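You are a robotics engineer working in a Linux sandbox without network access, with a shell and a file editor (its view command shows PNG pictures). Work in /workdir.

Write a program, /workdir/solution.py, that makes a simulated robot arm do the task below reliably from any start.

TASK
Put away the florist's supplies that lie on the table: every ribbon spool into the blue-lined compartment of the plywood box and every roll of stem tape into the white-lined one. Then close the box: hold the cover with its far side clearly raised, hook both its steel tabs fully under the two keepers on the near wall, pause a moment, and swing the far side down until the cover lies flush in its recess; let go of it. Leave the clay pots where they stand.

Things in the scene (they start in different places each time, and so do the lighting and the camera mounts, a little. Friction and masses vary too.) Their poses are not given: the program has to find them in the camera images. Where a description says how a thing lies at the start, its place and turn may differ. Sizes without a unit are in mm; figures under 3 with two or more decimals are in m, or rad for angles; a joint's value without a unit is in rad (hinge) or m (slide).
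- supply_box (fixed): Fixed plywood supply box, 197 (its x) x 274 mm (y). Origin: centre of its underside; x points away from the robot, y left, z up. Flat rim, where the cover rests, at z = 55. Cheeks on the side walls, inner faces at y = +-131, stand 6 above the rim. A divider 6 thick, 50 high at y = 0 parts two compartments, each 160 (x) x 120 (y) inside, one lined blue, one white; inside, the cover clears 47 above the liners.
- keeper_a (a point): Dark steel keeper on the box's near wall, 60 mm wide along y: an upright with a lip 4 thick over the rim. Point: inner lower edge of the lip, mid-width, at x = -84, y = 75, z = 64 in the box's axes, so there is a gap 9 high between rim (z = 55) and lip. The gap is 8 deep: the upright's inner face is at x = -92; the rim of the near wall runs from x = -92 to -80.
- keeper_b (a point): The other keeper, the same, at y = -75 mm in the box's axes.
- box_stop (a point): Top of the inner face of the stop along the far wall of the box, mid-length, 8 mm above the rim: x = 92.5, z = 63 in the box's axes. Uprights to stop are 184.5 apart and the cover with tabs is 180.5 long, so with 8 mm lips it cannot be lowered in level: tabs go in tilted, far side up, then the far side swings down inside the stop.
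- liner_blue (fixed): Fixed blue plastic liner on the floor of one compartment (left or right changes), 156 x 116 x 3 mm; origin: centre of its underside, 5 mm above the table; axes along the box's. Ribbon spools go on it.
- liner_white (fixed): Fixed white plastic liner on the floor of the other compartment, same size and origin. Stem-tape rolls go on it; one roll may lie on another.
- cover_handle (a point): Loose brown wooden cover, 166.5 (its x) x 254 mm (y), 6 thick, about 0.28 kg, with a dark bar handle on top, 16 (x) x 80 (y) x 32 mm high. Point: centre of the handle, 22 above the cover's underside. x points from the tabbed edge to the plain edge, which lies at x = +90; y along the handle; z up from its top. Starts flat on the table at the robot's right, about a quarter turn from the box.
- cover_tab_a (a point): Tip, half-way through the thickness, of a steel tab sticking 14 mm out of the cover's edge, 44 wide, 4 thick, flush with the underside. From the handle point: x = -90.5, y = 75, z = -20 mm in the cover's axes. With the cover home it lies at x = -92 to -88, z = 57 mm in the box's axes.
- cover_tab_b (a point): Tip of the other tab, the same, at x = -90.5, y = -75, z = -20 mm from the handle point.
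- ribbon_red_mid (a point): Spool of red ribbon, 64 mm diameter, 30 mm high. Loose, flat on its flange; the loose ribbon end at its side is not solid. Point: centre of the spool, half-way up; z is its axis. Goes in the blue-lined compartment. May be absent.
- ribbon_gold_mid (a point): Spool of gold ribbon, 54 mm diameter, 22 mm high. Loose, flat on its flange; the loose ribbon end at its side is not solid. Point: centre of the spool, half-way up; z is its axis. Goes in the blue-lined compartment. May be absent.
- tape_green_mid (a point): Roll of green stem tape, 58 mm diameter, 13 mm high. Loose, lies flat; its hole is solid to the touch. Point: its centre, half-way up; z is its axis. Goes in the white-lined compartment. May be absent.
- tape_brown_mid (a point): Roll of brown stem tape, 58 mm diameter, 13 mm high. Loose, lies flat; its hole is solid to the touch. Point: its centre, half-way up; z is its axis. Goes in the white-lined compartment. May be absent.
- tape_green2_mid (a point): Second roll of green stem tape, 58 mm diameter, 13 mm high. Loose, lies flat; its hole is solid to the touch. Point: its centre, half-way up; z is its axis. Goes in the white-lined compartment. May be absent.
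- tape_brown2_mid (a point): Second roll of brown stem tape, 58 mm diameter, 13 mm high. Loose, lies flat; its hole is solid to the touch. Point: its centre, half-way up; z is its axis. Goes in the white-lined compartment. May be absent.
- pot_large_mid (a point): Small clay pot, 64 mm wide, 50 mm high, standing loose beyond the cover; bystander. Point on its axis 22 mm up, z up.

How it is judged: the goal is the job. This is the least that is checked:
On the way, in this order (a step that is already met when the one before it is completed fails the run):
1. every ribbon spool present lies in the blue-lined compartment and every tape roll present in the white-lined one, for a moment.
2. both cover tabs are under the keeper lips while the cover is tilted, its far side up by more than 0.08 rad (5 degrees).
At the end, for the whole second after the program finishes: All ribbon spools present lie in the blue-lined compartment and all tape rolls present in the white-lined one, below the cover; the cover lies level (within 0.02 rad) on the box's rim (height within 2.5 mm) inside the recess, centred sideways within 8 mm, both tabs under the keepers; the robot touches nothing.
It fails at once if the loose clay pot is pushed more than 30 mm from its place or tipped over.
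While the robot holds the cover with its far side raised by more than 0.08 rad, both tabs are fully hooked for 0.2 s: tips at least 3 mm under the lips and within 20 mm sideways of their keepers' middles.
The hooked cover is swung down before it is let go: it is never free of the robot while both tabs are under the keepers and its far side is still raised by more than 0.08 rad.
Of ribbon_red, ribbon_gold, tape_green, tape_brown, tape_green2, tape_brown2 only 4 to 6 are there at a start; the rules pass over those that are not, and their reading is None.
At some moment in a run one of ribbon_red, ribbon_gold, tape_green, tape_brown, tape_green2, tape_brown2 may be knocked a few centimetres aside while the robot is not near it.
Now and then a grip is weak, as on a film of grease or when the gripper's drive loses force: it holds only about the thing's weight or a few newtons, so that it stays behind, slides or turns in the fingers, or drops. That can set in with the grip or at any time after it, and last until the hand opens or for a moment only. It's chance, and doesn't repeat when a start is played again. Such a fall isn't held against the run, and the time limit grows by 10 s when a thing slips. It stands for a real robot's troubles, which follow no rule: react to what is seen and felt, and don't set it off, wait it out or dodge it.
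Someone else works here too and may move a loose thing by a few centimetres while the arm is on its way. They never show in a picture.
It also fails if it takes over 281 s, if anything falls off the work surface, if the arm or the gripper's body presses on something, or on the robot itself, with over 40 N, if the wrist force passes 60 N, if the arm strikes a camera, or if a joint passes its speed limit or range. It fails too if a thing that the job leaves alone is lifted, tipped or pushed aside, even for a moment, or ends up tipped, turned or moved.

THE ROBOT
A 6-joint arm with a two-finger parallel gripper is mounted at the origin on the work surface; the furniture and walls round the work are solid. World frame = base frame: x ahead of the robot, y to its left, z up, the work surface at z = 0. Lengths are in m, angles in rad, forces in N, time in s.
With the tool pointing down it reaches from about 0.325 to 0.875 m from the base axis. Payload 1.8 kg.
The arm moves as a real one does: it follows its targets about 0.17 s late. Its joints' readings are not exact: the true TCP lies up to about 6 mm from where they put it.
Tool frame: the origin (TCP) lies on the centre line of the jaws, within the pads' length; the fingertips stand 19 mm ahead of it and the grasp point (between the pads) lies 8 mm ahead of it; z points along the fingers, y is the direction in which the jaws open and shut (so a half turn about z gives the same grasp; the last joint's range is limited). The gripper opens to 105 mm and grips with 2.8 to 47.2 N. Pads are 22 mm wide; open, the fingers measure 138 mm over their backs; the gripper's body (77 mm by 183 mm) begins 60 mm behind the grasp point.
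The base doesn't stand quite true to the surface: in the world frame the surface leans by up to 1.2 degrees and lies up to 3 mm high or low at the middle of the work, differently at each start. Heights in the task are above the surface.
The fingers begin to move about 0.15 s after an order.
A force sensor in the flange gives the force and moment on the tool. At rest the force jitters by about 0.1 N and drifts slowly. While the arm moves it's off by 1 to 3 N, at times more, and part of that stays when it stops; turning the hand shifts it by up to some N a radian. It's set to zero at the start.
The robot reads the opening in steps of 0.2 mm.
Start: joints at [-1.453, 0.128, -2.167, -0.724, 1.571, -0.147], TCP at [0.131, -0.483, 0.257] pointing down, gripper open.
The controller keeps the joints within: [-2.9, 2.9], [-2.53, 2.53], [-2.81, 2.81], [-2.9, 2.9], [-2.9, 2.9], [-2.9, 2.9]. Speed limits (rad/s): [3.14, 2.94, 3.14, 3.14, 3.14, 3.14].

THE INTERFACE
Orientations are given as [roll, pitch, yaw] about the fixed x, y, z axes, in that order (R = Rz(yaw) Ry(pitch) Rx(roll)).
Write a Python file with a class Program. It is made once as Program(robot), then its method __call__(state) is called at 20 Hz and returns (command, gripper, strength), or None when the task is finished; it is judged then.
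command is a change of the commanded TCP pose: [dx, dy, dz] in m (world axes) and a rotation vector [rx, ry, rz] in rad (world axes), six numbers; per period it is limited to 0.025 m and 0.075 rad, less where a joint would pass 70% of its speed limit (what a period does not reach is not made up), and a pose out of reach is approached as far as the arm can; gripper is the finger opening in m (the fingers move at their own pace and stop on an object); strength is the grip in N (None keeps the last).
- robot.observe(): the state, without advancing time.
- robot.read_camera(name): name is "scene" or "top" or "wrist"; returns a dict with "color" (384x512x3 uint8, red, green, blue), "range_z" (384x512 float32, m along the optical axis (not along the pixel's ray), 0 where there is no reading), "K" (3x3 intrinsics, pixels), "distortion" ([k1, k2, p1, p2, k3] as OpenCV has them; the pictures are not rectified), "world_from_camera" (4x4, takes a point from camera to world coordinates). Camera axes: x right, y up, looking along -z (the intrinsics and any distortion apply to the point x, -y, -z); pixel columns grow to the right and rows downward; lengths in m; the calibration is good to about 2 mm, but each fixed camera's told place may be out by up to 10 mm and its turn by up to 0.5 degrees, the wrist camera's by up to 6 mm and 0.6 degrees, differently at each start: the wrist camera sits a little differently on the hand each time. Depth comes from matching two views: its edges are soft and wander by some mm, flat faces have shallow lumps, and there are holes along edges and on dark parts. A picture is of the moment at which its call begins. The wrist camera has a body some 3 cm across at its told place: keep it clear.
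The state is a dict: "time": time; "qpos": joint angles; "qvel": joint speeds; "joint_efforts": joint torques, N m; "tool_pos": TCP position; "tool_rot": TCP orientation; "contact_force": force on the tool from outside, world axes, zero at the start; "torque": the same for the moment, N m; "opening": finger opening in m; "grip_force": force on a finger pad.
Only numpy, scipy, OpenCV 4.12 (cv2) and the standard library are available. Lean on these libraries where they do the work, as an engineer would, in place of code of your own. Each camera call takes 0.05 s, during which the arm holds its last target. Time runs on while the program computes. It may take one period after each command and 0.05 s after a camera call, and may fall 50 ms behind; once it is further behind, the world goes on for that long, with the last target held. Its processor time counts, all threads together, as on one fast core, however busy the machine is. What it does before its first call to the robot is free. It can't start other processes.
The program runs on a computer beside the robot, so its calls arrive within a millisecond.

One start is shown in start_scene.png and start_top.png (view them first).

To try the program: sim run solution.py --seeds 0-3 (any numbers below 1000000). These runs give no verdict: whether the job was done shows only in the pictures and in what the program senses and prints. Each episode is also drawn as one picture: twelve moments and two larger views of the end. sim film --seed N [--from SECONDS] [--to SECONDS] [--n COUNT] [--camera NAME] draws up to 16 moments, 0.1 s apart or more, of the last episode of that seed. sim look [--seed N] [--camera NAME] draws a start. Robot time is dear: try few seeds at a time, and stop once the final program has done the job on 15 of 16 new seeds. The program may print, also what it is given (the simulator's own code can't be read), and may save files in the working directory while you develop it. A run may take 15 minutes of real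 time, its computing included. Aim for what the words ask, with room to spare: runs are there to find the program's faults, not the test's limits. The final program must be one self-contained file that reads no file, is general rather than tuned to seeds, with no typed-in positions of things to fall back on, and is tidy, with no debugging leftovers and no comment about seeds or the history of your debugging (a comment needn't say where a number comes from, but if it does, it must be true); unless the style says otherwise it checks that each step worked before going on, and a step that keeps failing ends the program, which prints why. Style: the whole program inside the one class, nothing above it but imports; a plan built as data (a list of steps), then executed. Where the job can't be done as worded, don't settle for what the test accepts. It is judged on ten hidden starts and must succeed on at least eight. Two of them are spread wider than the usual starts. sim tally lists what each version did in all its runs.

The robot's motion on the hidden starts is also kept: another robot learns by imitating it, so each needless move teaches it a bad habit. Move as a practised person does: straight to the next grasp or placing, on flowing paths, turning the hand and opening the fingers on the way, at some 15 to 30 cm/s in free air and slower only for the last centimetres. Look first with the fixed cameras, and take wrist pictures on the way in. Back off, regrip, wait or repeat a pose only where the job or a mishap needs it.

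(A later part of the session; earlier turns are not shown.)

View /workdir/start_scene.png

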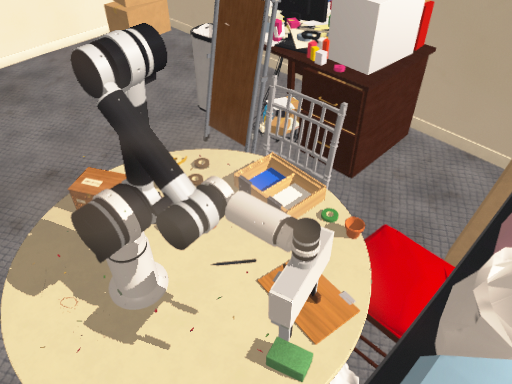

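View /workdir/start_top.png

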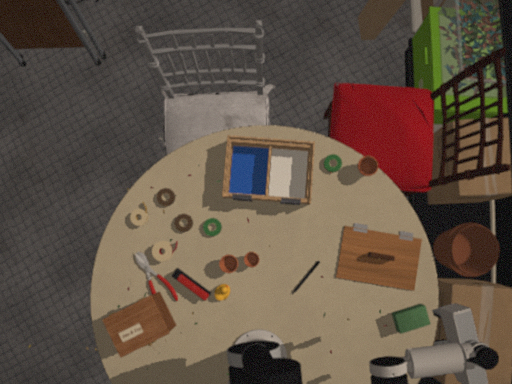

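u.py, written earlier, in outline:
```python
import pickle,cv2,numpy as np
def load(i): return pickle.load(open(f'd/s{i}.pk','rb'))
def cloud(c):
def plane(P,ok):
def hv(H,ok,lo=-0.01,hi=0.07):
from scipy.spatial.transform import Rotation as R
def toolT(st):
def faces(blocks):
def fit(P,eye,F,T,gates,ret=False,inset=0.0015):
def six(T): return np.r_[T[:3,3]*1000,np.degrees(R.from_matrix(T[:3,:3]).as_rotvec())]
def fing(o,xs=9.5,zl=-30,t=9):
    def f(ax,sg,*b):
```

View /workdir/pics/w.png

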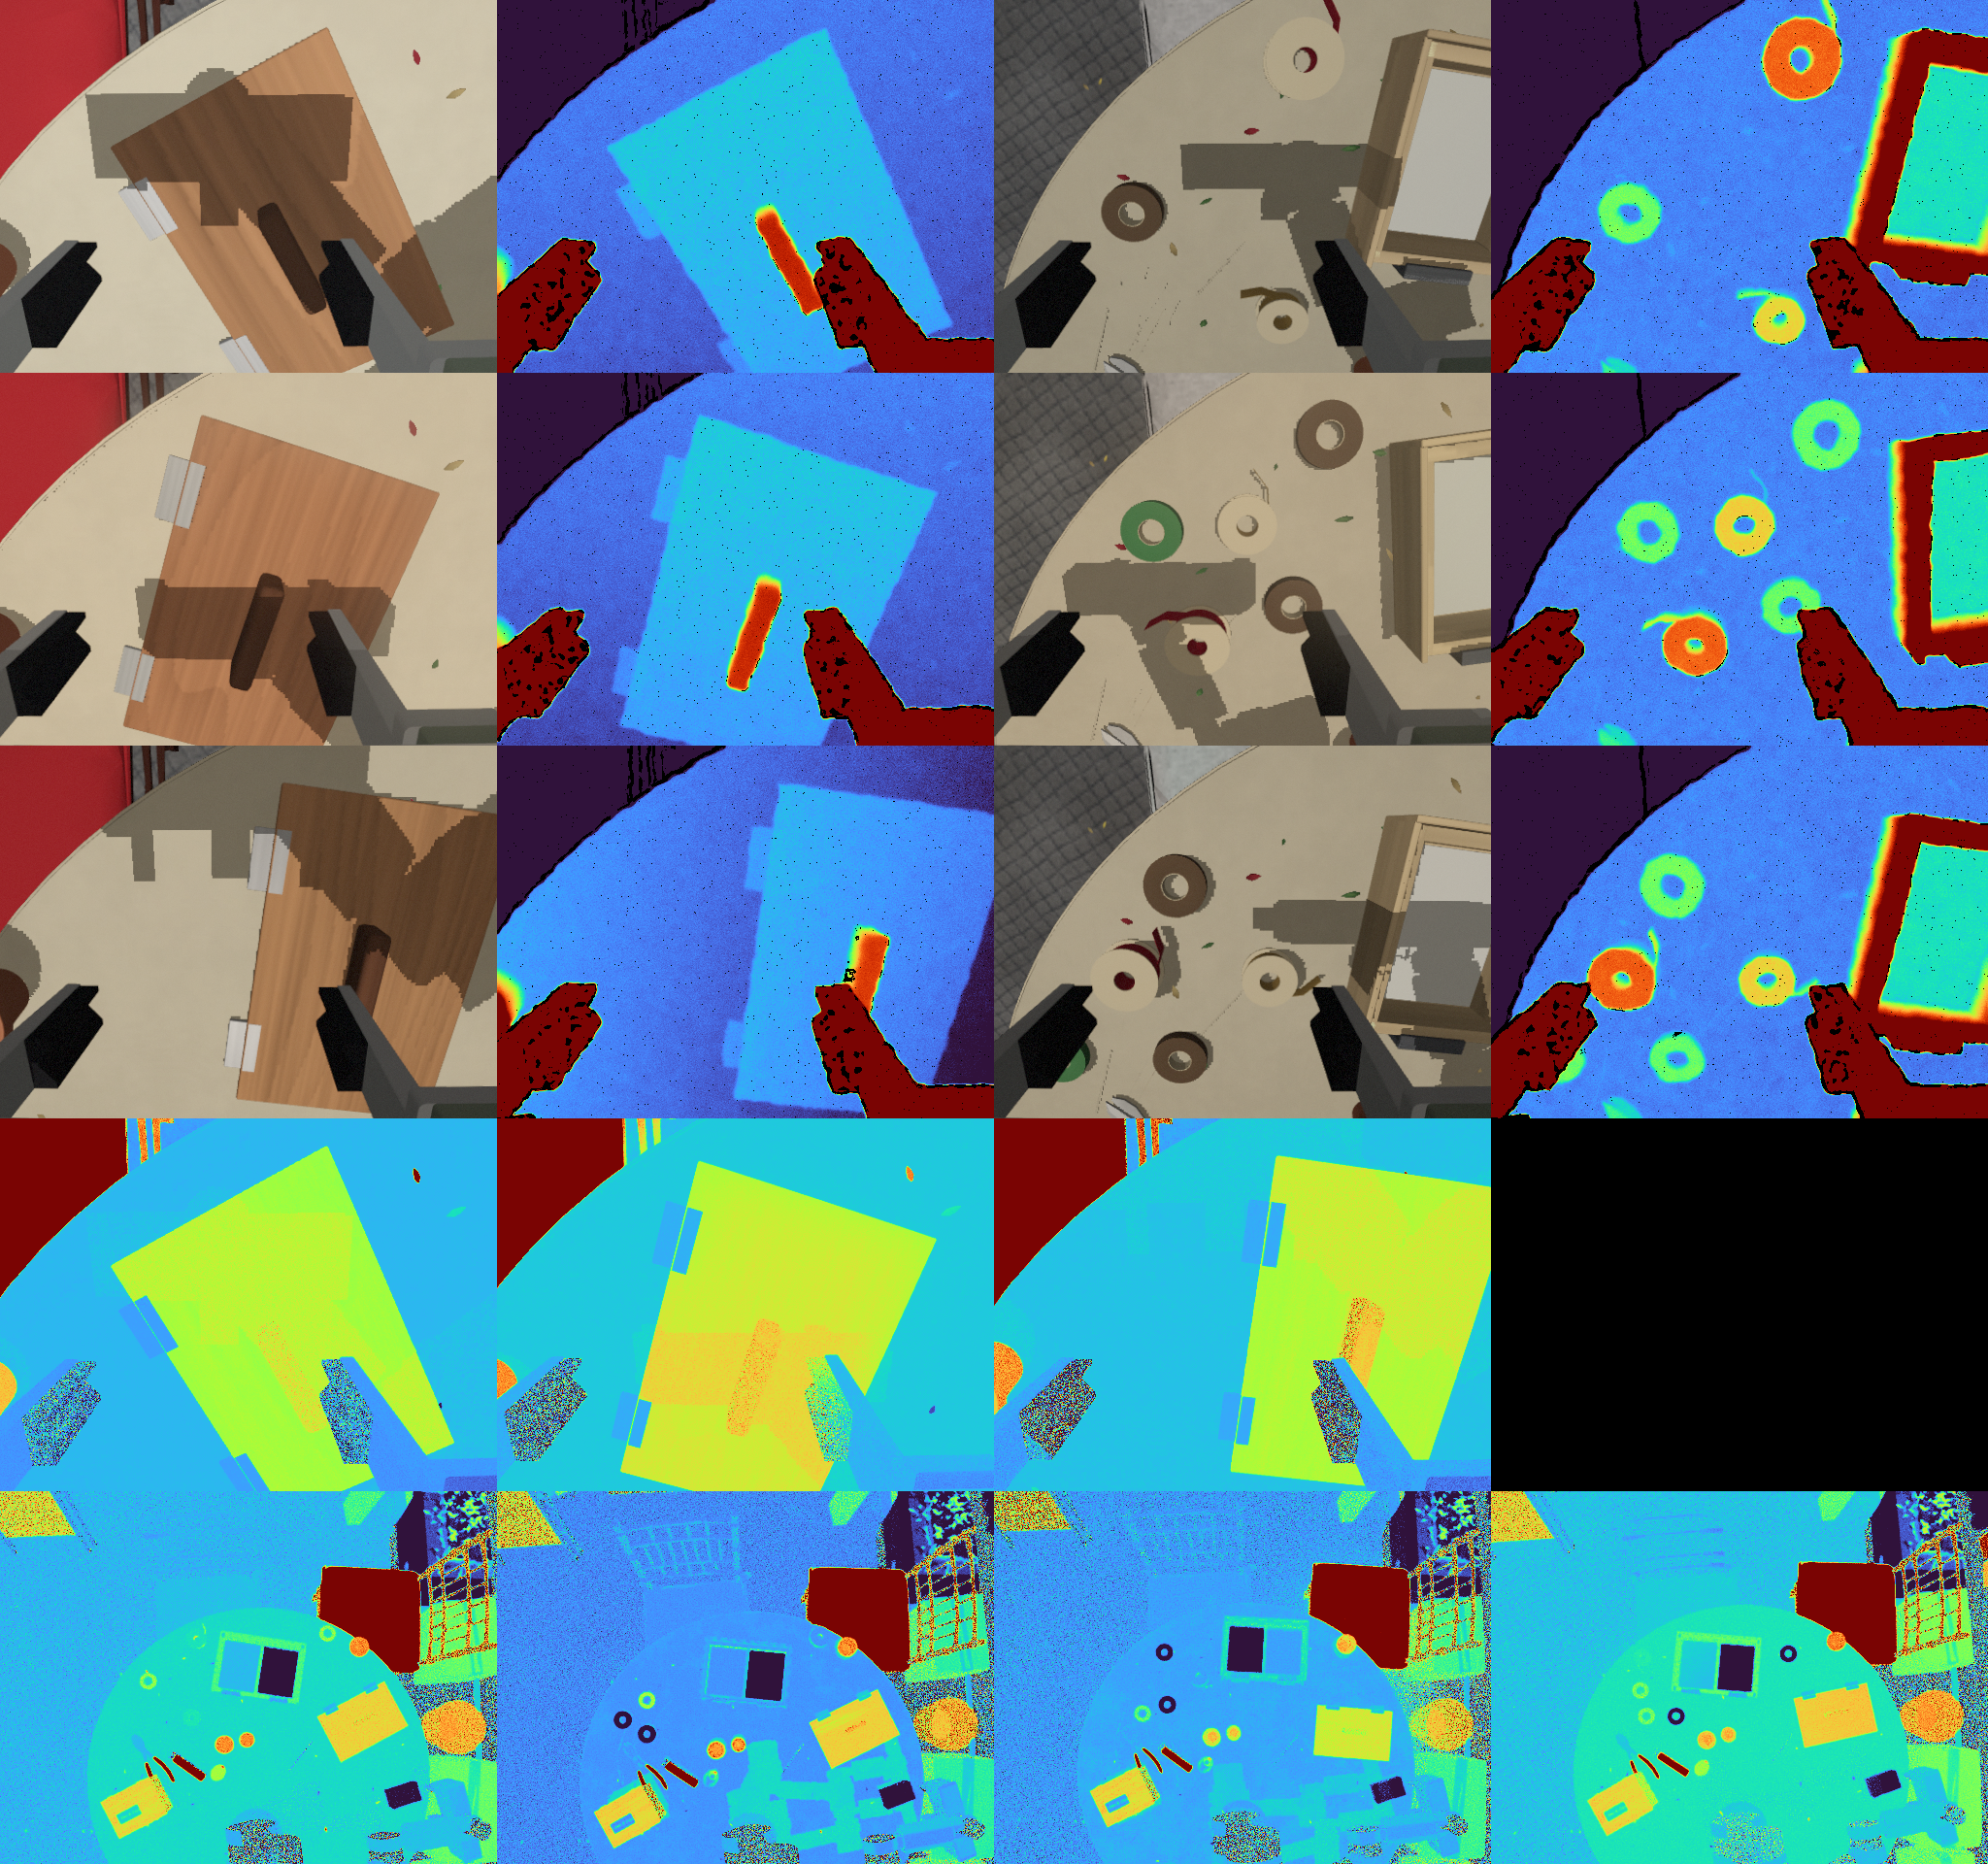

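```bash
cd /workdir; cat > solution.py <<'E'
from collections import deque
from types import SimpleNamespace

import cv2
import numpy as np
from scipy.spatial.transform import Rotation


class Program:
    """Stows the ribbon spools and tape rolls, then hooks the cover on and swings it shut.

    The top camera gives the layout and the plan. The wrist camera, calibrated on the
    fingers that it sees, gives exact poses on the way in. Steps are generators that yield
    one command a period. A "frame" is a 4x4 transform; a hand "pose" is the vector
    [x, y, z, tilt about x, tilt about y, yaw], with the yaw not wrapped.
    """

    class Mishap(Exception):
        """A step did not work."""

    class Contact(Mishap):
        """The hand met something."""

    # Supplies: liner they belong on, radius, height.
    KINDS = {"red ribbon": ("blue", 0.032, 0.030),
             "gold ribbon": ("blue", 0.027, 0.022),
             "stem tape": ("white", 0.029, 0.013)}

    # Box, in its own axes.
    LINER_Z, LINER_Y, RIM_Z, UPRIGHT_X = 0.008, 0.063, 0.055, -0.092
    # Cover, from its handle point: lower edge of the tab tips, top face, handle thickness.
    TAB_TIP, COVER_TOP, HANDLE = (-0.0905, 0.0, -0.022), -0.016, 0.016
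    # Hand: fingertips ahead of the TCP, widest opening, last joint's usable range.
    FINGERTIP, WIDEST, WRIST_RANGE = 0.019, 0.105, 2.75

    PERIOD = 0.05
    FAST, BRISK, SLOW, CREEP, TURN_RATE = 0.28, 0.2, 0.07, 0.025, 1.25
    TRAVEL_Z = 0.128        # TCP over the table: what is carried clears the keepers
    HOOK_TILT = 0.2
    TRIES = 5

    def __init__(self, robot):
        cv2.setNumThreads(1)
        self.robot = robot
        self.state = None
        self.rays = {}
        self.box_faces = self._box_model()
        self.cover_faces = self._cover_model()
        self.script = self._run()

    def __call__(self, state):
        self.state = state
        return next(self.script, None)

    # ------------------------------------------------------------------ plan

    def _run(self):
        self._start()
        try:
            self._survey()
        except self.Mishap as why:
            print(f"Stopped: {why}")
            return
        self.plan = self._stow_steps(self.items) + [
            ("check the table", self._check_table, ()),
            ("close the box", self._close_box, ())]
        while self.plan:
            name, step, args = self.plan.pop(0)
            for attempt in range(self.TRIES):
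                try:
                    yield from step(*args)
                    break
                except self.Mishap as why:
                    print(f"{self.state['time']:.1f} s, {name}: {why}")
                    yield from self._back_off()
            else:
                print(f"Stopped: could not {name} in {self.TRIES} tries.")
                return
        yield from self._arrive(0.01)
        print("Done: the supplies are stowed and the box is closed.")

    def _stow_steps(self, items):
        """One step an item, beginning with the one nearest the hand."""
        order = sorted(items, key=lambda i: np.linalg.norm(i.top[:2, 3] - self.ref[:2]))
        return [(f"stow the {item.kind}", self._stow, (item,)) for item in order]

    def _start(self):
        self.ref = self._pose(self._tool(), self.state["tool_rot"][2])
        self.goal, self.sent = self.ref.copy(), self.ref.copy()
        self.trail = deque([self.ref] * 12, maxlen=12)
        self.speed, self.owed = self.FAST, 0
        self.jaws, self.strength, self.held_width = self.WIDEST, 15.0, None
        self.rest_force, self.force_limit = np.zeros(3), None
        self.wrist_zero = (self.state["qpos"][5] + self.ref[5]
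                           - np.arctan2(self.ref[1], self.ref[0]))
        self.mount, self.mount_fixes = None, []
        self.box_info = np.zeros((6, 6))
        self.box_seen = self.hooked = False

    def _survey(self):
        """Calibrates the wrist camera and finds everything with the top camera."""
        self._calibrate(self._picture("wrist"))
        view = self._picture("top", shots=2)
        self.top_table = self._fit_table(view, np.eye(4), 0.004)
        self.table = self.top_table.copy()
        self.box = self.top_box = self._box_from_top(view)
        self.blue_side = self._blue_side(view)
        self.cover = self._cover_from_top(view)
        if self.cover is None:
            raise self.Mishap("the cover is not in sight")
        self.items = self._items_from_top(view)
        if not self.items:
            raise self.Mishap("no supplies are in sight")
        self.clutter = self._raised_points(view, self.top_table, 0.012)

    def _back_off(self):
        """After a mishap: stops, lets go and rises straight up."""
        self._halt()
        self.held_width = self.force_limit = None
        self.rest_force = self.state["contact_force"].copy()
        self.jaws = max(self.jaws, min(self.state["opening"] + 0.014, self.WIDEST))
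        try:
            yield from self._wait(0.3)
            yield from self._move(self._raised(self.ref, self.TRAVEL_Z + 0.05), self.BRISK)
        except self.Contact:
            pass

    # -------------------------------------------------------------- supplies

    def _stow(self, item):
        if item.lost:
            yield from self._search(item)
            if item.stowed:
                return
        item.lost = True
        held = yield from self._pick(item)
        yield from self._place(item, held)
        item.lost = False

    def _pick(self, item):
        """Grips the item across its diameter; returns its top face in the hand's axes."""
        _, radius, height = self.KINDS[item.kind]
        grasp, self.jaws = self._grasp(item, self.clutter, self._box_yaw())
        above = self._raised(grasp, self.TRAVEL_Z)
        if not self.box_seen:
            yield from self._pass_over_box(above)
        yield from self._move(above, self.FAST, short=0.03)

        seen = np.empty((0, 3))
        for _ in range(4):
            view = yield from self._look()
            self._calibrate(view)
            self._locate(item, view)
            seen = np.vstack([seen, self._raised_points(view, self.table, 0.005)])
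            grasp, self.jaws = self._grasp(item, seen, grasp[5])
            yield from self._move(self._raised(grasp, self.TRAVEL_Z), self.FAST)
            yield from self._move(self._lifted(grasp, height + 0.01), self.BRISK)
            self._guard(10.0)
            self._aim(grasp, self.SLOW)
            yield from self._arrive(height + 0.04)
            expected = item.top[:3, 3].copy()
            self._locate(item, (yield from self._look()))
            if np.linalg.norm(item.top[:3, 3] - expected) < 0.006:
                break
            self._halt()
            self._guard(None)
            seen = seen[np.linalg.norm(seen - expected, axis=1) > radius + 0.008]
            self._aim(self._raised(self.ref, self.TRAVEL_Z), self.BRISK)
        else:
            raise self.Mishap("it keeps moving")

        grasp[:3] += item.top[:3, 3] - expected
        yield from self._move(grasp, self.SLOW)
        yield from self._arrive(0.005)
        yield from self._grip(2 * radius, 15.0)
        held = np.linalg.inv(self._tool()) @ item.top
        held[1, 3] = 0.0
        return held

    def _pass_over_box(self, destination):
        """Measures the box from above when the way to the first item leads over it."""
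        way = destination[:2] - self.ref[:2]
        beyond = (destination[:2] - self.box[:2, 3]) @ way / np.linalg.norm(way)
        if beyond > 0.1:
            yield from self._move(destination, self.FAST, short=beyond - 0.07)
            self._fit_box((yield from self._look()))

    def _place(self, item, held):
        _, radius, height = self.KINDS[item.kind]
        spot = self._free_spot(item)

        def release_pose():
            tool = self.box @ self._frame((0, 0, 0), (np.pi, 0, 0))
            tool[:3, 3] = self._apply(self.box, spot) - tool[:3, :3] @ held[:3, 3]
            return self._pose(tool, self._box_yaw())

        try:
            yield from self._move(self._raised(self.ref, self.TRAVEL_Z), self.FAST)
            yield from self._move(self._raised(release_pose(), self.TRAVEL_Z), self.FAST, 0.03)
            view = yield from self._look()
            self._fit_box(view)
            held = self._held_disc(item, view, held)
            yield from self._move(self._raised(release_pose(), self.TRAVEL_Z), self.FAST)
            yield from self._move(self._lifted(release_pose(), 0.018), self.BRISK)
            self._guard(9.0)
            yield from self._move(release_pose(), self.SLOW)
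            yield from self._arrive(0.003)
        except self.Contact:
            if self._apply(np.linalg.inv(self.box) @ self._tool(), held[:3, 3])[2] > spot[2] + 0.02:
                raise
        finally:
            item.top = self._tool() @ held
        yield from self._release(2 * radius + 0.012)

        yield from self._move(self._raised(self.ref, self.TRAVEL_Z), self.FAST, short=0.02)
        view = yield from self._look()
        top, score = self._match_disc(view, self.box @ self._frame(spot), radius, 0.03)
        if score < 0.4:
            raise self.Mishap("it does not lie where it was put")
        item.top, item.stowed = top, True

    def _free_spot(self, item, moved=None):
        """Where the item's top face is to go, in the box's axes: on the liner if there is
        room, else squarely on a roll."""
        liner, radius, height = self.KINDS[item.kind]
        y = self.LINER_Y * (self.blue_side if liner == "blue" else -self.blue_side)
        others = [(self._apply(np.linalg.inv(self.box), o.top[:3, 3]), self.KINDS[o.kind][1])
                  for o in self.items if o.stowed and o is not item]
        options = []
        for x in np.arange(-0.045, 0.046, 0.003):
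            below = [top for top, r in others
                     if np.hypot(top[0] - x, top[1] - y) < r + radius + 0.003]
            top = max(below, key=lambda t: t[2], default=(x, y, self.LINER_Z))
            off = np.hypot(top[0] - x, top[1] - y)
            if off < 0.015 and top[2] + height < self.RIM_Z - 0.003:
                cost = 10 * round(top[2] / 0.005) * 0.005 + 2 * off + abs(abs(x) - 0.039)
                options.append((cost - 0.01 * x, (x, y, top[2] + height + 0.0005)))
        if not options:
            raise self.Mishap("there is no room in its compartment")
        return np.array(min(options)[1])

    def _grasp(self, item, points, liked_yaw):
        """The grasp pose and opening that clear the neighbours with the least turning."""
        _, radius, height = self.KINDS[item.kind]
        centre = item.top[:3, 3]
        tip_z = centre[2] - height + max(0.002, height - 0.024)
        points = np.vstack([points, self._apply(self.box, self._wall_points())]) - centre
        apart = np.hypot(points[:, 0], points[:, 1])
        own = (apart < radius + 0.005) & (points[:, 2] < 0.01)
        points = points[~own & (apart < 0.13) & (points[:, 2] > tip_z - centre[2])]
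        yaws = liked_yaw + np.radians(np.arange(-90, 91, 6))
        yaws = yaws[self._wrist_allows(centre, yaws)]
        x = np.abs(np.outer(np.cos(yaws), points[:, 0]) + np.outer(np.sin(yaws), points[:, 1]))
        y = np.abs(np.outer(np.sin(yaws), points[:, 0]) - np.outer(np.cos(yaws), points[:, 1]))
        tall = points[:, 2] > tip_z - centre[2] + 0.068
        options = []
        for spare in (0.028, 0.02, 0.012):
            opening = 2 * radius + spare
            room = np.hypot(np.maximum(x - np.where(tall, 0.039, 0.011), 0),
                            np.maximum(y - np.where(tall, 0.092, opening / 2 + 0.017), 0))
            room = np.sort(np.c_[room, np.ones((len(yaws), 3))], axis=1)[:, :3].mean(axis=1)
            cost = (np.abs(yaws - liked_yaw) + 25 * (0.028 - spare)
                    + 1.5e4 * np.maximum(0.016 - room, 0) ** 2)
            options.append((cost.min(), yaws[cost.argmin()], opening))
        _, yaw, opening = min(options)
        return np.array([*centre[:2], tip_z + self.FINGERTIP, 0, 0, yaw]), opening

    def _search(self, item):
        raise self.Mishap("lost")
        yield

    def _check_table(self):
        """Heads for the cover while the top camera looks for anything left out."""
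        self._aim(self._raised(self._cover_grasp(), self.TRAVEL_Z + 0.02), self.FAST)
        view = yield from self._look("top")
        cover = self._cover_from_top(view)
        if cover is not None:
            self.cover = cover
        yield from self._tick()

    # ----------------------------------------------------------------- cover

    def _close_box(self):
        held = yield from self._take_cover()
        held = yield from self._carry_cover(held)
        tip_x = yield from self._hook(held)
        yield from self._swing_down(held, tip_x)
        yield from self._check_closed()

    def _cover_grasp(self):
        """The hand pose across the handle, the way round that needs the least turning."""
        options = []
        for turn in (np.pi / 2, -np.pi / 2):
            tool = self.cover @ self._frame((0, 0, 0.007), (np.pi, 0, turn))
            at_box = self._box_yaw() + turn
            for near in (-np.pi, np.pi):
                pose = self._pose(tool, near)
                if self._wrist_allows(pose, pose[5]) and self._wrist_allows(self.box[:, 3], at_box):
                    options.append((abs(pose[5] - self.goal[5]) + abs(at_box - pose[5]), pose))
        return min(options, key=lambda option: option[0])[1]

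    def _take_cover(self):
        """Grips the handle; returns the cover in the hand's axes."""
        self.jaws = 0.07
        yield from self._move(self._lifted(self._cover_grasp(), 0.12), self.FAST, short=0.02)
        for _ in range(4):
            self._locate_cover((yield from self._look()))
            grasp = self._cover_grasp()
            self.jaws = 0.05
            yield from self._move(self._lifted(grasp, 0.09), self.FAST)
            yield from self._move(self._lifted(grasp, 0.035), self.BRISK)
            self._guard(12.0)
            self._aim(grasp, self.SLOW)
            yield from self._arrive(0.065)
            self._locate_cover((yield from self._look()))
            if np.linalg.norm(self._cover_grasp()[:3] - grasp[:3]) < 0.008:
                break
            self._halt()
            self._guard(None)
            self._aim(self._lifted(self.ref, 0.04), self.BRISK)
        else:
            raise self.Mishap("the cover keeps moving")
        yield from self._move(self._cover_grasp(), self.SLOW)
        yield from self._arrive(0.004)
        yield from self._grip(self.HANDLE, 45.0)
        return np.linalg.inv(self._tool()) @ self.cover

    def _hinge_pose(self, held, tip, tilt):
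        """The hand pose that has the tab tips at `tip` (box x, y and height over the rim)."""
        cover = (self.box @ self._frame(np.add(tip, (0, 0, self.RIM_Z)), (0, -tilt, 0))
                 @ self._frame(np.negative(self.TAB_TIP)))
        return self._pose(cover @ np.linalg.inv(held), self._box_yaw())

    def _hinge_state(self, cover):
        """The inverse of _hinge_pose: the tab tips' place and the tilt of a cover frame."""
        inside = np.linalg.inv(self.box) @ cover
        return self._apply(inside, self.TAB_TIP) - (0, 0, self.RIM_Z), np.arcsin(inside[2, 0])

    def _held_cover(self, held):
        """Measures how the cover sits in the hand."""
        view = yield from self._look()
        cover = self._fit_cover(view, view.tool @ held, (0.015, 0.008, 0.004, 0.002, 0.002))
        if cover is None:
            raise self.Mishap("the cover is not in the hand")
        return np.linalg.inv(view.tool) @ cover

    def _carry_cover(self, held):
        """Brings the cover, far side raised, to just before the keepers."""
        over = (-0.055, 0, 0.04)
        lift = self.ref.copy()
        lift[2] = max(self._hinge_pose(held, over, self.HOOK_TILT)[2], lift[2] + 0.05)
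        yield from self._move(lift, self.BRISK)
        yield from self._move(self._hinge_pose(held, over, self.HOOK_TILT), self.FAST, 0.02)
        held = yield from self._held_cover(held)
        yield from self._move(self._hinge_pose(held, over, self.HOOK_TILT), self.FAST)
        yield from self._move(self._hinge_pose(held, (-0.067, 0, 0.005), self.HOOK_TILT), 0.09)
        return held

    def _hook(self, held):
        """Slides the tabs under the lips until they touch the uprights; returns their x."""
        self._aim(self._hinge_pose(held, (-0.072, 0, 0.0022), self.HOOK_TILT), self.CREEP)
        yield from self._arrive(0.006)
        self._guard(6.0)
        x, trim = -0.072, np.zeros(2)
        try:
            while x > self.UPRIGHT_X - 0.008:
                x -= self.CREEP * self.PERIOD * (1 if x > -0.088 else 0.5)
                tip, _ = self._hinge_state(self._tool() @ held)
                if tip[0] > -0.084:
                    trim += 0.1 * ((0, 0.0022) - tip[1:])
                self._aim(self._hinge_pose(held, (x, *(trim + (0, 0.0022))), self.HOOK_TILT),
                          self.SLOW)
                yield from self._tick()
            yield from self._wait(0.3)
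        except self.Contact:
            pass
        tip, _ = self._hinge_state(self._tool() @ held)
        if abs(tip[0] - self.UPRIGHT_X) > 0.004:
            raise self.Mishap("the tabs did not go under the keepers")
        self._guard(25.0, keep_rest=True)
        yield from self._wait(0.5)
        self.hooked = True
        return tip[0]

    def _swing_down(self, held, tip_x):
        try:
            for share in (0.75, 0.5, 0.25, 0.0):
                tip = (tip_x + 0.0005, 0, 0.0015 * share)
                yield from self._move(self._hinge_pose(held, tip, share * self.HOOK_TILT), 0.025)
            yield from self._wait(0.45)
        except self.Contact:
            pass
        yield from self._release(0.045)

    def _check_closed(self):
        closed = self._lifted(self.ref, 0.1)
        yield from self._move(closed, self.BRISK)
        yield from self._arrive(0.03)
        self.cover = self.box @ self._frame((0, 0, self.RIM_Z + 0.022))
        self._locate_cover((yield from self._look()))
        tip, tilt = self._hinge_state(self.cover)
        if tip[0] > -0.086 or abs(tip[2]) > 0.003 or abs(tilt) > 0.02:
            raise self.Mishap("the cover is not flush")

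    # ---------------------------------------------------------------- motion

    def _tick(self, halves=2):
        """One period. A reference runs straight at the goal in half-period steps, and the
        command is its moving average, which rounds corners and eases starts and stops."""
        for _ in range(halves + self.owed):
            gap = self.goal - self.ref
            needed = max(np.linalg.norm(gap[:3]) / self.speed,
                         np.linalg.norm(gap[3:]) / self.TURN_RATE)
            self.ref = self.ref + gap * min(1.0, self.PERIOD / 2 / max(needed, 1e-9))
            self.trail.append(self.ref)
        self.owed = 0
        step = np.mean(self.trail, axis=0) - self.sent
        step /= max(1.0, np.linalg.norm(step[:3]) / 0.023, np.linalg.norm(step[3:]) / 0.07)
        turn = self._rotation(self.sent + step) * self._rotation(self.sent).inv()
        self.sent = self.sent + step
        yield np.r_[step[:3], turn.as_rotvec()], self.jaws, self.strength
        self._watch()

    def _watch(self):
        """Raises on a lost grip or on contact. The force reading drifts as the hand turns,
        so in free air its zero follows it and only a sudden change counts."""
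        if self.held_width and self.state["opening"] < self.held_width - 0.008:
            raise self.Mishap("it slipped out of the fingers")
        force = self.state["contact_force"] - self.rest_force
        if self.force_limit is None:
            self.rest_force += 0.3 * force
        if np.linalg.norm(force) > (self.force_limit or 18.0):
            self._halt()
            raise self.Contact("the hand met something")

    def _guard(self, limit, keep_rest=False):
        self.force_limit = limit

    def _halt(self):
        self.ref = self._pose(self._tool(), self.sent[5])
        self.goal = self.ref.copy()
        self.trail.extend([self.ref] * self.trail.maxlen)

    def _aim(self, goal, speed):
        self.goal, self.speed = goal.copy(), speed

    def _move(self, goal, speed, short=0.0):
        """Returns when the reference is within `short` of the goal; the arm is then still
        under way, so that the next move blends in."""
        self._aim(goal, speed)
        while (np.linalg.norm((self.goal - self.ref)[:3]) > short + 1e-6
               or np.linalg.norm((self.goal - self.ref)[3:]) > 5 * short + 1e-6):
            yield from self._tick()

    def _arrive(self, within):
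        """Waits until the arm itself is near the goal."""
        for _ in range(40):
            if np.linalg.norm(self.state["tool_pos"] - self.goal[:3]) < within:
                return
            yield from self._tick()

    def _wait(self, seconds):
        for _ in range(round(seconds / self.PERIOD)):
            yield from self._tick()

    def _look(self, camera="wrist"):
        """A picture on the move: the period that it takes is made up before and after."""
        yield from self._tick(halves=3)
        self.owed = 1
        return self._picture(camera)

    def _grip(self, width, strength):
        self.jaws, self.strength = 0.0, strength
        self._guard(30.0)
        for _ in range(30):
            before = self.state["opening"]
            yield from self._tick()
            opening = self.state["opening"]
            if opening < width - 0.008:
                break
            if opening < width + 0.004 and before - opening < 0.0005:
                self.held_width = width
                self._guard(None)
                return
        raise self.Mishap("the fingers did not close on it")

    def _release(self, opening):
        self.held_width, self.jaws = None, opening
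        self._guard(35.0)
        wanted = min(opening - 0.002, self.state["opening"] + 0.006)
        for _ in range(20):
            yield from self._tick()
            if self.state["opening"] > wanted:
                break
        self.rest_force = self.state["contact_force"].copy()
        self._guard(None)

    def _raised(self, pose, height):
        """The pose moved straight up or down to a height over the table."""
        return self._lifted(pose, height - self._apply(np.linalg.inv(self.table), pose[:3])[2])

    @staticmethod
    def _lifted(pose, by):
        return pose + (0, 0, by, 0, 0, 0)

    def _box_yaw(self):
        return np.arctan2(self.box[1, 0], self.box[0, 0])

    def _wrist_allows(self, place, yaw):
        return np.abs(self.wrist_zero + np.arctan2(place[1], place[0]) - yaw) < self.WRIST_RANGE

    # -------------------------------------------------------------- geometry

    @staticmethod
    def _frame(place, angles=(0, 0, 0)):
        frame = np.eye(4)
        frame[:3, :3], frame[:3, 3] = Rotation.from_euler("xyz", angles).as_matrix(), place
        return frame

    @staticmethod
    def _apply(frame, points):
        return np.einsum("ij,...j->...i", frame[:3, :3], points) + frame[:3, 3]

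    @staticmethod
    def _rotation(pose):
        return (Rotation.from_rotvec([pose[3], pose[4], 0])
                * Rotation.from_euler("xyz", [np.pi, 0, pose[5]]))

    @staticmethod
    def _tilt_to(normal, start=(0, 0, 1)):
        """The shortest rotation that takes `start` to `normal`."""
        return Rotation.align_vectors([normal], [start])[0]

    def _pose(self, frame, near_yaw):
        tilt = self._tilt_to(-frame[:3, 2])
        ahead = tilt.inv().apply(frame[:3, 0])
        turn = (np.arctan2(ahead[1], ahead[0]) - near_yaw + np.pi) % (2 * np.pi) - np.pi
        return np.r_[frame[:3, 3], tilt.as_rotvec()[:2], near_yaw + turn]

    def _tool(self):
        return self._frame(self.state["tool_pos"], self.state["tool_rot"])

    # A model is an array of flat faces, each [axis, outward sign, x0, x1, y0, y1, z0, z1].

    @staticmethod
    def _faces(rows):
        """Faces from rows in mm."""
        faces = np.array(rows, float)
        faces[:, 2:] = np.sort(faces[:, 2:].reshape(-1, 3, 2), axis=2).reshape(-1, 6) / 1000
        return faces

    def _box_model(self):
        rows = [(0, 1, -80, -80, -123, 123, 8, 55), (0, -1, 80, 80, -123, 123, 8, 55),
                (0, 1, 98.5, 98.5, -137, 137, 0, 63), (0, -1, -92, -92, -137, 137, 0, 55),
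                (2, 1, -92, -80, -131, 131, 55, 55), (2, 1, 80, 92.5, -131, 131, 55, 55),
                (2, 1, 98.5, 200, -200, 200, 0, 0), (2, 1, -200, -98.5, -200, 200, 0, 0)]
        for s in (1, -1):
            rows += [(1, s, -80, 80, 3 * s, 3 * s, 8, 50),
                     (1, -s, -80, 80, 123 * s, 123 * s, 8, 55),
                     (1, s, -92, 98.5, 137 * s, 137 * s, 0, 61),
                     (2, 1, -78, 78, 5 * s, 121 * s, 8, 8),
                     (2, 1, -96, -84, 45 * s, 105 * s, 68, 68),
                     (2, 1, -98.5, 98.5, 137 * s, 200 * s, 0, 0)]
        return self._faces(rows)

    def _cover_model(self):
        """The wood's top face and outline, with the steel plates cut out, and the handle."""
        rows = [(2, 1, -76.5, 90, -127, 127, -16, -16), (2, 1, -8, 8, -40, 40, 16, 16),
                (0, 1, 90, 90, -127, 127, -22, -10), (0, -1, -76.5, -76.5, -53, 53, -22, -10)]
        for s in (1, -1):
            rows += [(1, s, -76.5, 90, 127 * s, 127 * s, -22, -10),
                     (0, -1, -76.5, -76.5, 97 * s, 127 * s, -22, -10),
                     (0, -1, -63.5, -63.5, 53 * s, 97 * s, -22, -10),
                     (1, s, -76.5, -63.5, 53 * s, 53 * s, -22, -10),
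                     (1, -s, -76.5, -63.5, 97 * s, 97 * s, -22, -10),
                     (1, s, -8, 8, 40 * s, 40 * s, -16, 16)]
        return self._faces(rows)

    def _finger_model(self, opening):
        """The finger faces that the wrist camera sees, in the hand's axes."""
        rows, pad, side, ledge = [], opening * 500, 10.5, -28
        for s in (1, -1):
            inner, back = s * pad, s * (pad + 9)
            rows += [(0, 1, side, side, inner, back, ledge, 7),
                     (0, 1, side, side, back, s * (pad + 13), -50, 7),
                     (2, -1, -side, side, inner, back, ledge, ledge),
                     (1, -s, -side, side, back, back, -58, ledge)]
        return self._faces(rows)

    @staticmethod
    def _wall_points():
        """Points along the tops of the box's walls and divider."""
        along = np.linspace(-1, 1, 70)
        lines = [(x + 0 * along, 0.137 * along) for x in (-0.0985, -0.08, 0.08, 0.0985)]
        lines += [(0.0985 * along, y + 0 * along) for y in (-0.137, -0.123, -0.003, 0.003,
                                                           0.123, 0.137)]
        return np.vstack([np.c_[x, y, np.full(len(x), 0.06)] for x, y in lines])

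    def _register(self, points, normals, faces, frame, gates, prior=None):
        """Point-to-plane fit of a model, from `frame` on, with shrinking gates.

        `prior` is the information held about the starting frame. Returns the frame, the
        information in these points and the face that each point lies on (-1: none).
        """
        if prior is None:
            prior = np.diag([1, 1, 1, 0.01, 0.01, 0.01]) * 0.05
        low, high = faces[:, 2::2], faces[:, 3::2]
        outward = np.eye(3)[faces[:, 0].astype(int)] * faces[:, 1:2]
        moved = np.zeros(6)
        for gate in gates:
            local = self._apply(np.linalg.inv(frame), points)
            facing = np.einsum("ij,fj->if", normals, outward @ frame[:3, :3].T) > 0.8
            i, f = np.nonzero(facing)
            apart = np.full(facing.shape, np.inf)
            apart[i, f] = np.linalg.norm(local[i] - np.clip(local[i], low[f], high[f]), axis=1)
            face = np.where(apart.min(axis=1) < gate, apart.argmin(axis=1), -1)
            local, normal = local[face >= 0], outward[face[face >= 0]]
            error = np.sum((local - low[face[face >= 0]]) * normal, axis=1)
            weight = 1 - (error / gate) ** 2
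            rows = np.c_[normal, np.cross(local, normal)] * weight[:, None]
            info = np.einsum("ij,ik->jk", rows, rows)
            step = np.linalg.solve(info + prior,
                                   np.einsum("ij,i->j", rows, error * weight) - prior @ moved)
            moved += step
            frame = frame @ self._frame(step[:3], step[3:])
        return frame, info, face

    # ------------------------------------------------------------ perception

    def _picture(self, camera, shots=1):
        """A view: colour, world points, and a thinned set of points with their normals."""
        pictures = [self.robot.read_camera(camera) for _ in range(shots)]
        first = pictures[0]
        lens = np.asarray(first["K"], float), np.asarray(first["distortion"], float)
        depths = np.array([p["range_z"] for p in pictures])
        depth = depths.sum(axis=0) / np.maximum((depths > 0).sum(axis=0), 1).astype(np.float32)
        depth[depth == 0] = np.nan
        if camera not in self.rays:
            x, y = cv2.initInverseRectificationMap(*lens, None, np.eye(3), depth.shape[::-1],
                                                   cv2.CV_32FC1)
            self.rays[camera] = np.dstack([x, -y, -np.ones_like(x)])
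        eye, tool = np.array(first["world_from_camera"], float), None
        if camera == "wrist":
            if self.mount is None:
                self.told_mount = self.mount = np.linalg.inv(self._tool()) @ eye
            tool = eye @ np.linalg.inv(self.told_mount)
            eye = tool @ self.mount
        cloud = cv2.transform(self.rays[camera] * depth[..., None], eye[:3])

        grid = cloud[::3, ::3]
        normals = np.cross(grid[2:, 1:-1] - grid[:-2, 1:-1], grid[1:-1, 2:] - grid[1:-1, :-2])
        normals /= np.linalg.norm(normals, axis=2, keepdims=True) + 1e-12
        grid = grid[1:-1, 1:-1]
        good = np.isfinite(normals[..., 0] + grid[..., 0])
        return SimpleNamespace(color=first["color"], cloud=cloud, eye=eye, tool=tool, lens=lens,
                               points=grid[good], normals=normals[good],
                               colors=first["color"][::3, ::3][1:-1, 1:-1][good],
                               opening=self.state["opening"])

    @staticmethod
    def _redness(color):
        """A hue measure that shadows leave alone; high on the cover and the clay pots."""
        red, green = color[..., 0].astype(np.float32), color[..., 1].astype(np.float32)
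        return (red - green) / (red + green + 1)

    @staticmethod
    def _heights(view, frame):
        """Every pixel's height over the frame's xy plane."""
        return cv2.transform(view.cloud, np.linalg.inv(frame)[2:3])

    @staticmethod
    def _plane_map(view, frame, reach, cell):
        """Pixel positions of a square grid on the frame's xy plane (rows y, columns x)."""
        half = round(reach / cell)
        grid = np.array([[cell, 0, -half * cell], [0, cell, -half * cell], [0, 0, 0], [0, 0, 1]])
        to_camera = np.diag([1, -1, -1]) @ (np.linalg.inv(view.eye) @ frame @ grid)[:3]
        return cv2.initUndistortRectifyMap(*view.lens, np.linalg.inv(to_camera), np.eye(3),
                                           (2 * half + 1,) * 2, cv2.CV_32FC1)

    @staticmethod
    def _sample(image, plane_map):
        return cv2.remap(image, *plane_map, cv2.INTER_NEAREST, borderValue=(np.nan,) * 3)

    def _fit_plane(self, points, frame, gates):
        """The frame laid on the plane that most of the points near its xy plane share."""
        local = self._apply(np.linalg.inv(frame), points)
        rows, slope = np.c_[local[:, :2], np.ones(len(local))], np.zeros(3)
        for gate in gates:
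            near = np.abs(local[:, 2] - np.einsum("ij,j->i", rows, slope)) < gate
            if near.sum() < 30:
                break
            slope = np.linalg.lstsq(rows[near], local[near, 2], rcond=None)[0]
        return frame @ self._frame((0, 0, slope[2]), (np.arctan(slope[1]), -np.arctan(slope[0]), 0))

    def _fit_table(self, view, guess, noise):
        bare = (view.normals[:, 2] > 0.8) & (self._redness(view.colors) < 0.19)
        points = view.points[bare][::3]
        if view.tool is not None:
            inside = np.abs(self._apply(np.linalg.inv(self.box), points))
            points = points[(inside[:, 0] > 0.11) | (inside[:, 1] > 0.15)]
        return self._fit_plane(points, guess, (0.03, 0.015, 0.008, 0.005, noise, noise))

    def _raised_points(self, view, table, least):
        """Points on top of whatever stands on the table, without the hand itself."""
        points = view.points[view.normals[:, 2] > 0.6]
        if view.tool is None:
            points = view.cloud[np.isfinite(view.cloud[..., 0])]
        else:
            points = points[self._apply(np.linalg.inv(view.tool), points)[:, 2] > 0.03]
        height = self._apply(np.linalg.inv(table), points)[:, 2]
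        points = points[(height > least) & (height < 0.15)]
        cells = np.round(points / (0.003, 0.003, 0.01)).astype(np.int64) @ (1 << 24, 1 << 12, 1)
        return points[np.unique(cells, return_index=True)[1]]

    def _calibrate(self, view):
        """Corrects the wrist camera's mount by where the open fingers appear."""
        if abs(view.opening - self.jaws) > 0.0008:
            return
        to_tool = self.told_mount @ np.linalg.inv(view.eye)
        near = np.linalg.norm(view.points - view.eye[:3, 3], axis=1) < 0.19
        points = self._apply(to_tool, view.points[near])
        normals = np.einsum("ij,nj->ni", to_tool[:3, :3], view.normals[near])
        fingers, _, face = self._register(
            points, normals, self._finger_model(view.opening), np.eye(4),
            (0.012, 0.008, 0.004, 0.002, 0.0012, 0.0012))
        if np.sum(face >= 0) > 150:
            fix = np.linalg.inv(fingers)
            self.mount_fixes.append(
                np.r_[fix[:3, 3], Rotation.from_matrix(fix[:3, :3]).as_euler("xyz")])
            mean = np.mean(self.mount_fixes, axis=0)
            self.mount = self._frame(mean[:3], mean[3:]) @ self.told_mount

    def _outlines(self, mask, reach, cell):
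        """Centre, short side, long side, the short side's direction and the filled share of
        the rectangle round each large patch of a plane map's mask."""
        for contour in cv2.findContours(mask.astype(np.uint8), cv2.RETR_EXTERNAL,
                                        cv2.CHAIN_APPROX_SIMPLE)[0]:
            centre, (a, b), angle = cv2.minAreaRect(contour)
            if min(a, b) * cell > 0.1:
                yield (np.array(centre) * cell - round(reach / cell) * cell, min(a, b) * cell,
                       max(a, b) * cell, np.radians(angle + (90 if a > b else 0)))

    def _box_from_top(self, view):
        rim = self.top_table @ self._frame((0, 0, self.RIM_Z))
        height = self._sample(self._heights(view, rim), self._plane_map(view, rim, 0.9, 0.003))
        walls = cv2.morphologyEx((np.abs(height) < 0.022).astype(np.uint8), cv2.MORPH_CLOSE,
                                 np.ones((3, 3)))
        found = [(abs(short - 0.197) + abs(long - 0.274), *centre, angle)
                 for centre, short, long, angle in self._outlines(walls, 0.9, 0.003)]
        if not found or min(found)[0] > 0.06:
            raise self.Mishap("the box is not in sight")
        _, x, y, angle = min(found)
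        return self.top_table @ self._frame((x, y, 0), (0, 0, (angle + np.pi / 2) % np.pi - np.pi / 2))

    def _blue_side(self, view):
        """+1 if the blue liner is on the box's left, -1 if on its right."""
        def blueness(side):
            liner = self.box @ self._frame((0, side * self.LINER_Y, self.LINER_Z))
            patch = self._sample(view.color, self._plane_map(view, liner, 0.03, 0.003))
            red, _, blue = np.median(patch, axis=(0, 1))
            return blue / (red + 1)
        return max((1, -1), key=blueness)

    def _fit_box(self, view):
        """Refines the box's frame, weighing this view against the earlier ones."""
        local = self._apply(np.linalg.inv(self.box), view.points)
        near = np.flatnonzero(np.all(np.abs(local - (0, 0, 0.03)) < (0.14, 0.18, 0.05), axis=1))
        level = view.normals[near, 2] > 0.8
        near = np.r_[near[level][::1 + level.sum() // 500],
                     near[~level][::1 + (~level).sum() // 900]]
        gates = (0.005, 0.003, 0.002, 0.002)
        if not self.box_seen:
            gates = (0.03, 0.03, 0.02, 0.01) + gates
        prior = 0.6 * self.box_info + np.diag([1, 1, 1, 0.01, 0.01, 0.01]) * 0.05
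        box, info, _ = self._register(view.points[near], view.normals[near], self.box_faces,
                                      self.box, gates, prior)
        if min(np.diag(info + prior)[:3]) > 15:
            self.box, self.box_info, self.box_seen = box, info + prior, True

    def _disc_scores(self, view, frame, radius, reach, cell, below, above):
        """How well a disc's face fits at each place of the frame's xy plane: its ring must
        lie in the plane and the band round it lower. What is hidden counts for neither."""
        plane_map = self._plane_map(view, frame, reach + radius + 0.01, cell)
        height = self._sample(self._heights(view, frame), plane_map)
        vote = ((height > -below) & (height < above)).astype(np.float32) - (height <= -below)
        half = int(np.ceil((radius + 0.008) / cell))
        apart = np.hypot(*np.mgrid[-half:half + 1, -half:half + 1]) * cell
        ring = (apart > 0.015) & (apart < radius - 0.0005)
        band = (apart > radius + 0.0005) & (apart < radius + 0.008)
        template = (ring / ring.sum() - band / band.sum()).astype(np.float32) / 2
        return cv2.matchTemplate(vote, template, cv2.TM_CCORR)

    def _match_disc(self, view, frame, radius, reach):
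        """The disc nearest the frame's origin in its xy plane, and the score (1: whole)."""
        cell = 0.001 if reach < 0.04 else 0.0015
        scores = self._disc_scores(view, frame, radius, reach, cell, 0.0045, 0.0045)
        half = len(scores) // 2
        y, x = np.mgrid[-half:half + 1, -half:half + 1] * cell
        peaks = scores == cv2.dilate(scores, np.ones((15, 15)))
        best = np.argmax(np.where(peaks, np.minimum(scores, 0.6) - 2 * np.hypot(x, y), -1))
        top = frame @ self._frame((x.flat[best], y.flat[best], 0))
        local = self._apply(np.linalg.inv(top), view.points)
        face = (np.abs(local[:, 2]) < 0.0045) & (np.abs(np.hypot(*local[:, :2].T) - 0.02) < 0.004)
        if face.sum() < 10:
            return top, 0.0
        return top @ self._frame((0, 0, np.median(local[face, 2]))), scores.flat[best]

    def _locate(self, item, view):
        """Finds the item in a wrist view, near where it was last seen."""
        _, radius, height = self.KINDS[item.kind]
        self.table = self._fit_table(view, self.table, 0.002)
        guess = item.top
        if not item.exact:
            x, y, _ = self._apply(np.linalg.inv(self.table), guess[:3, 3])
            guess = self.table @ self._frame((x, y, height))
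        top, score = self._match_disc(view, guess, radius, 0.08)
        if score < 0.45:
            raise self.Mishap("it is not where it was seen")
        item.top, item.exact = top, True

    def _held_disc(self, item, view, held):
        """Measures how the item sits in the hand."""
        top, score = self._match_disc(view, view.tool @ held, self.KINDS[item.kind][1], 0.015)
        return np.linalg.inv(view.tool) @ top if score > 0.4 else held

    def _items_from_top(self, view):
        """The spools and rolls that lie flat on the table."""
        ahead = self.top_table @ self._frame((0.3, 0, 0))
        heights = self._heights(view, self.top_table)
        table_color = np.median(view.colors[np.abs(self._apply(
            np.linalg.inv(self.top_table), view.points)[:, 2]) < 0.004], axis=0)
        cell, found = 0.003, []
        for kind, (liner, radius, height) in self.KINDS.items():
            plane = ahead @ self._frame((0, 0, height))
            scores = self._disc_scores(view, plane, radius, 0.6, cell, 0.52 * height, 0.01)
            peaks = (scores > 0.45) & (scores == cv2.dilate(scores, np.ones((11, 11))))
            for row, column in np.argwhere(peaks):
                offset = (np.array([column, row]) - len(scores) // 2) * cell
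                top = plane @ self._frame((*offset, 0))
                plane_map = self._plane_map(view, top, 0.024, 0.002)
                ring = np.abs(np.hypot(*np.mgrid[-12:13, -12:13]) - 10) < 1.5
                color = np.median(self._sample(view.color, plane_map)[ring], axis=0)
                tall = np.median(np.nan_to_num(self._sample(heights, plane_map)[ring]))
                found.append((scores[row, column], kind, top, tall, color / table_color))
        return found

    def _cover_from_top(self, view):
        """The cover's frame, or None if it is not seen whole."""
        redness = self._redness(cv2.blur(view.color, (2, 2)))
        height = self._heights(view, self.top_table)
        least = np.median(redness[np.abs(height) < 0.003]) + 0.11
        wood = (redness > least) & ~(np.abs(height - 0.04) > 0.06)
        count, labels, stats, _ = cv2.connectedComponentsWithStats(wood.astype(np.uint8))
        for label in 1 + np.flatnonzero(stats[1:, cv2.CC_STAT_AREA] > 1500):
            points = view.cloud[(labels == label) & np.isfinite(height)]
            if len(points) < 1000:
                continue
            plane = self._fit_plane(points, self._frame(np.median(points, axis=0)),
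                                    (0.06, 0.02, 0.008, 0.005))
            mask = self._sample((labels == label).astype(np.float32),
                                self._plane_map(view, plane, 0.2, 0.002)) > 0
            for centre, short, long, angle in self._outlines(mask, 0.2, 0.002):
                if abs(short - 0.1665) + abs(long - 0.254) < 0.03:
                    ways = [plane @ self._frame((*centre, 0), (0, 0, angle + turn))
                            @ self._frame((-0.00675, 0, -self.COVER_TOP)) for turn in (0, np.pi)]
                    return min(ways, key=lambda way: self._plate_redness(view, redness, way))
        return None

    def _plate_redness(self, view, redness, cover):
        """Redness where the steel plates would be: low if the cover is this way round."""
        plates = [cover @ self._frame((-0.07, y, self.COVER_TOP))
                  for y in (-0.087, -0.075, -0.063, 0.063, 0.075, 0.087)]
        return np.nanmean([self._sample(redness, self._plane_map(view, plate, 0.004, 0.002))
                           for plate in plates])

    def _locate_cover(self, view):
        cover = self._fit_cover(view, self.cover, (0.07, 0.07, 0.04, 0.02, 0.01, 0.004, 0.002, 0.002))
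        if cover is None:
            raise self.Mishap("the cover is not where it was seen")
        self.cover = cover

    def _fit_cover(self, view, guess, gates):
        """The cover's frame from its top face's depth and its outline's colour, or None."""
        local = self._apply(np.linalg.inv(guess), view.points)
        tint = self._redness(view.colors)
        wood = ((tint > 0.16) & (tint < 0.4) & (view.normals[:, 2] > 0.7)
                & np.all(np.abs(local) < (0.12, 0.16, 0.07), axis=1))
        if wood.sum() < 500:
            return None
        start = guess @ self._frame((0, 0, np.median(local[wood, 2])))
        plane = self._fit_plane(view.points[wood][::4], start, (0.05, 0.02, 0.008, 0.004, 0.002))

        cell, reach = 0.0008, 0.2
        plane_map = self._plane_map(view, plane, reach, cell)
        redness = self._redness(cv2.blur(view.color, (3, 3)))
        redness = cv2.remap(redness, *plane_map, cv2.INTER_LINEAR)
        height = self._sample(self._heights(view, plane), plane_map)
        rows, columns = view.color.shape[:2]
        hidden = ((height > 0.004) | (np.abs(plane_map[0] - columns / 2) > columns / 2 - 2)
                  | (np.abs(plane_map[1] - rows / 2) > rows / 2 - 2))
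        hidden = cv2.dilate(hidden.astype(np.uint8), np.ones((7, 7))) > 0
        mask = (redness > np.median(tint[wood]) - 0.085) & ~(height < -0.015)
        mask = cv2.morphologyEx(mask.astype(np.uint8), cv2.MORPH_OPEN, np.ones((5, 5)))
        soft = cv2.blur(mask.astype(np.float32), (5, 5))
        row, column = np.nonzero((mask > cv2.erode(mask, np.ones((3, 3)))) & ~hidden)
        out = -np.c_[cv2.Sobel(soft, -1, 1, 0)[row, column], cv2.Sobel(soft, -1, 0, 1)[row, column],
                     np.zeros(len(row))]
        out /= np.linalg.norm(out, axis=1, keepdims=True) + 1e-9
        edge = np.c_[column * cell - reach, row * cell - reach, np.zeros(len(row))] + out * cell / 2

        every = 1 + wood.sum() // 400
        points = np.vstack([self._apply(plane, edge), view.points[wood][::every]])
        normals = np.vstack([out @ plane[:3, :3].T, view.normals[wood][::every]])
        cover, info, face = self._register(points, normals, self.cover_faces,
                                           plane @ self._frame((0, 0, -self.COVER_TOP)), gates)
        if info[0, 0] < 40 or np.mean(face[len(edge):] >= 0) < 0.6:
            return None
        return cover
E
cat > t1.py <<'E'
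from u import *
import time
from solution import Program
class Fake:
    def __init__(s): s.q={}
    def read_camera(s,n):
        return s.q[n].pop(0) if len(s.q[n])>1 else s.q[n][0]
for i in range(12):
    d=load(i);f=Fake();f.q={'top':[d['top'],d['top2']],'wrist':[d['wrist']]}
    p=Program(f);p.state=d['st'];p._start();t=time.process_time();p._survey();t=time.process_time()-t
    print(i,round(t,2),'fix',p.mount_fixes[0]*[1000,1000,1000,57.3,57.3,57.3],'box',six(p.box),p.blue_side,'cover',six(p.cover))
    if i<12:
      for s,k,top,tall,c in sorted(p.items,key=lambda a:round(a[2][1,3]*30)+a[2][0,3]): print('   %.2f'%s,k,top[:2,3],'%.1f'%(tall*1000),c)
E
python3 t1.py
```

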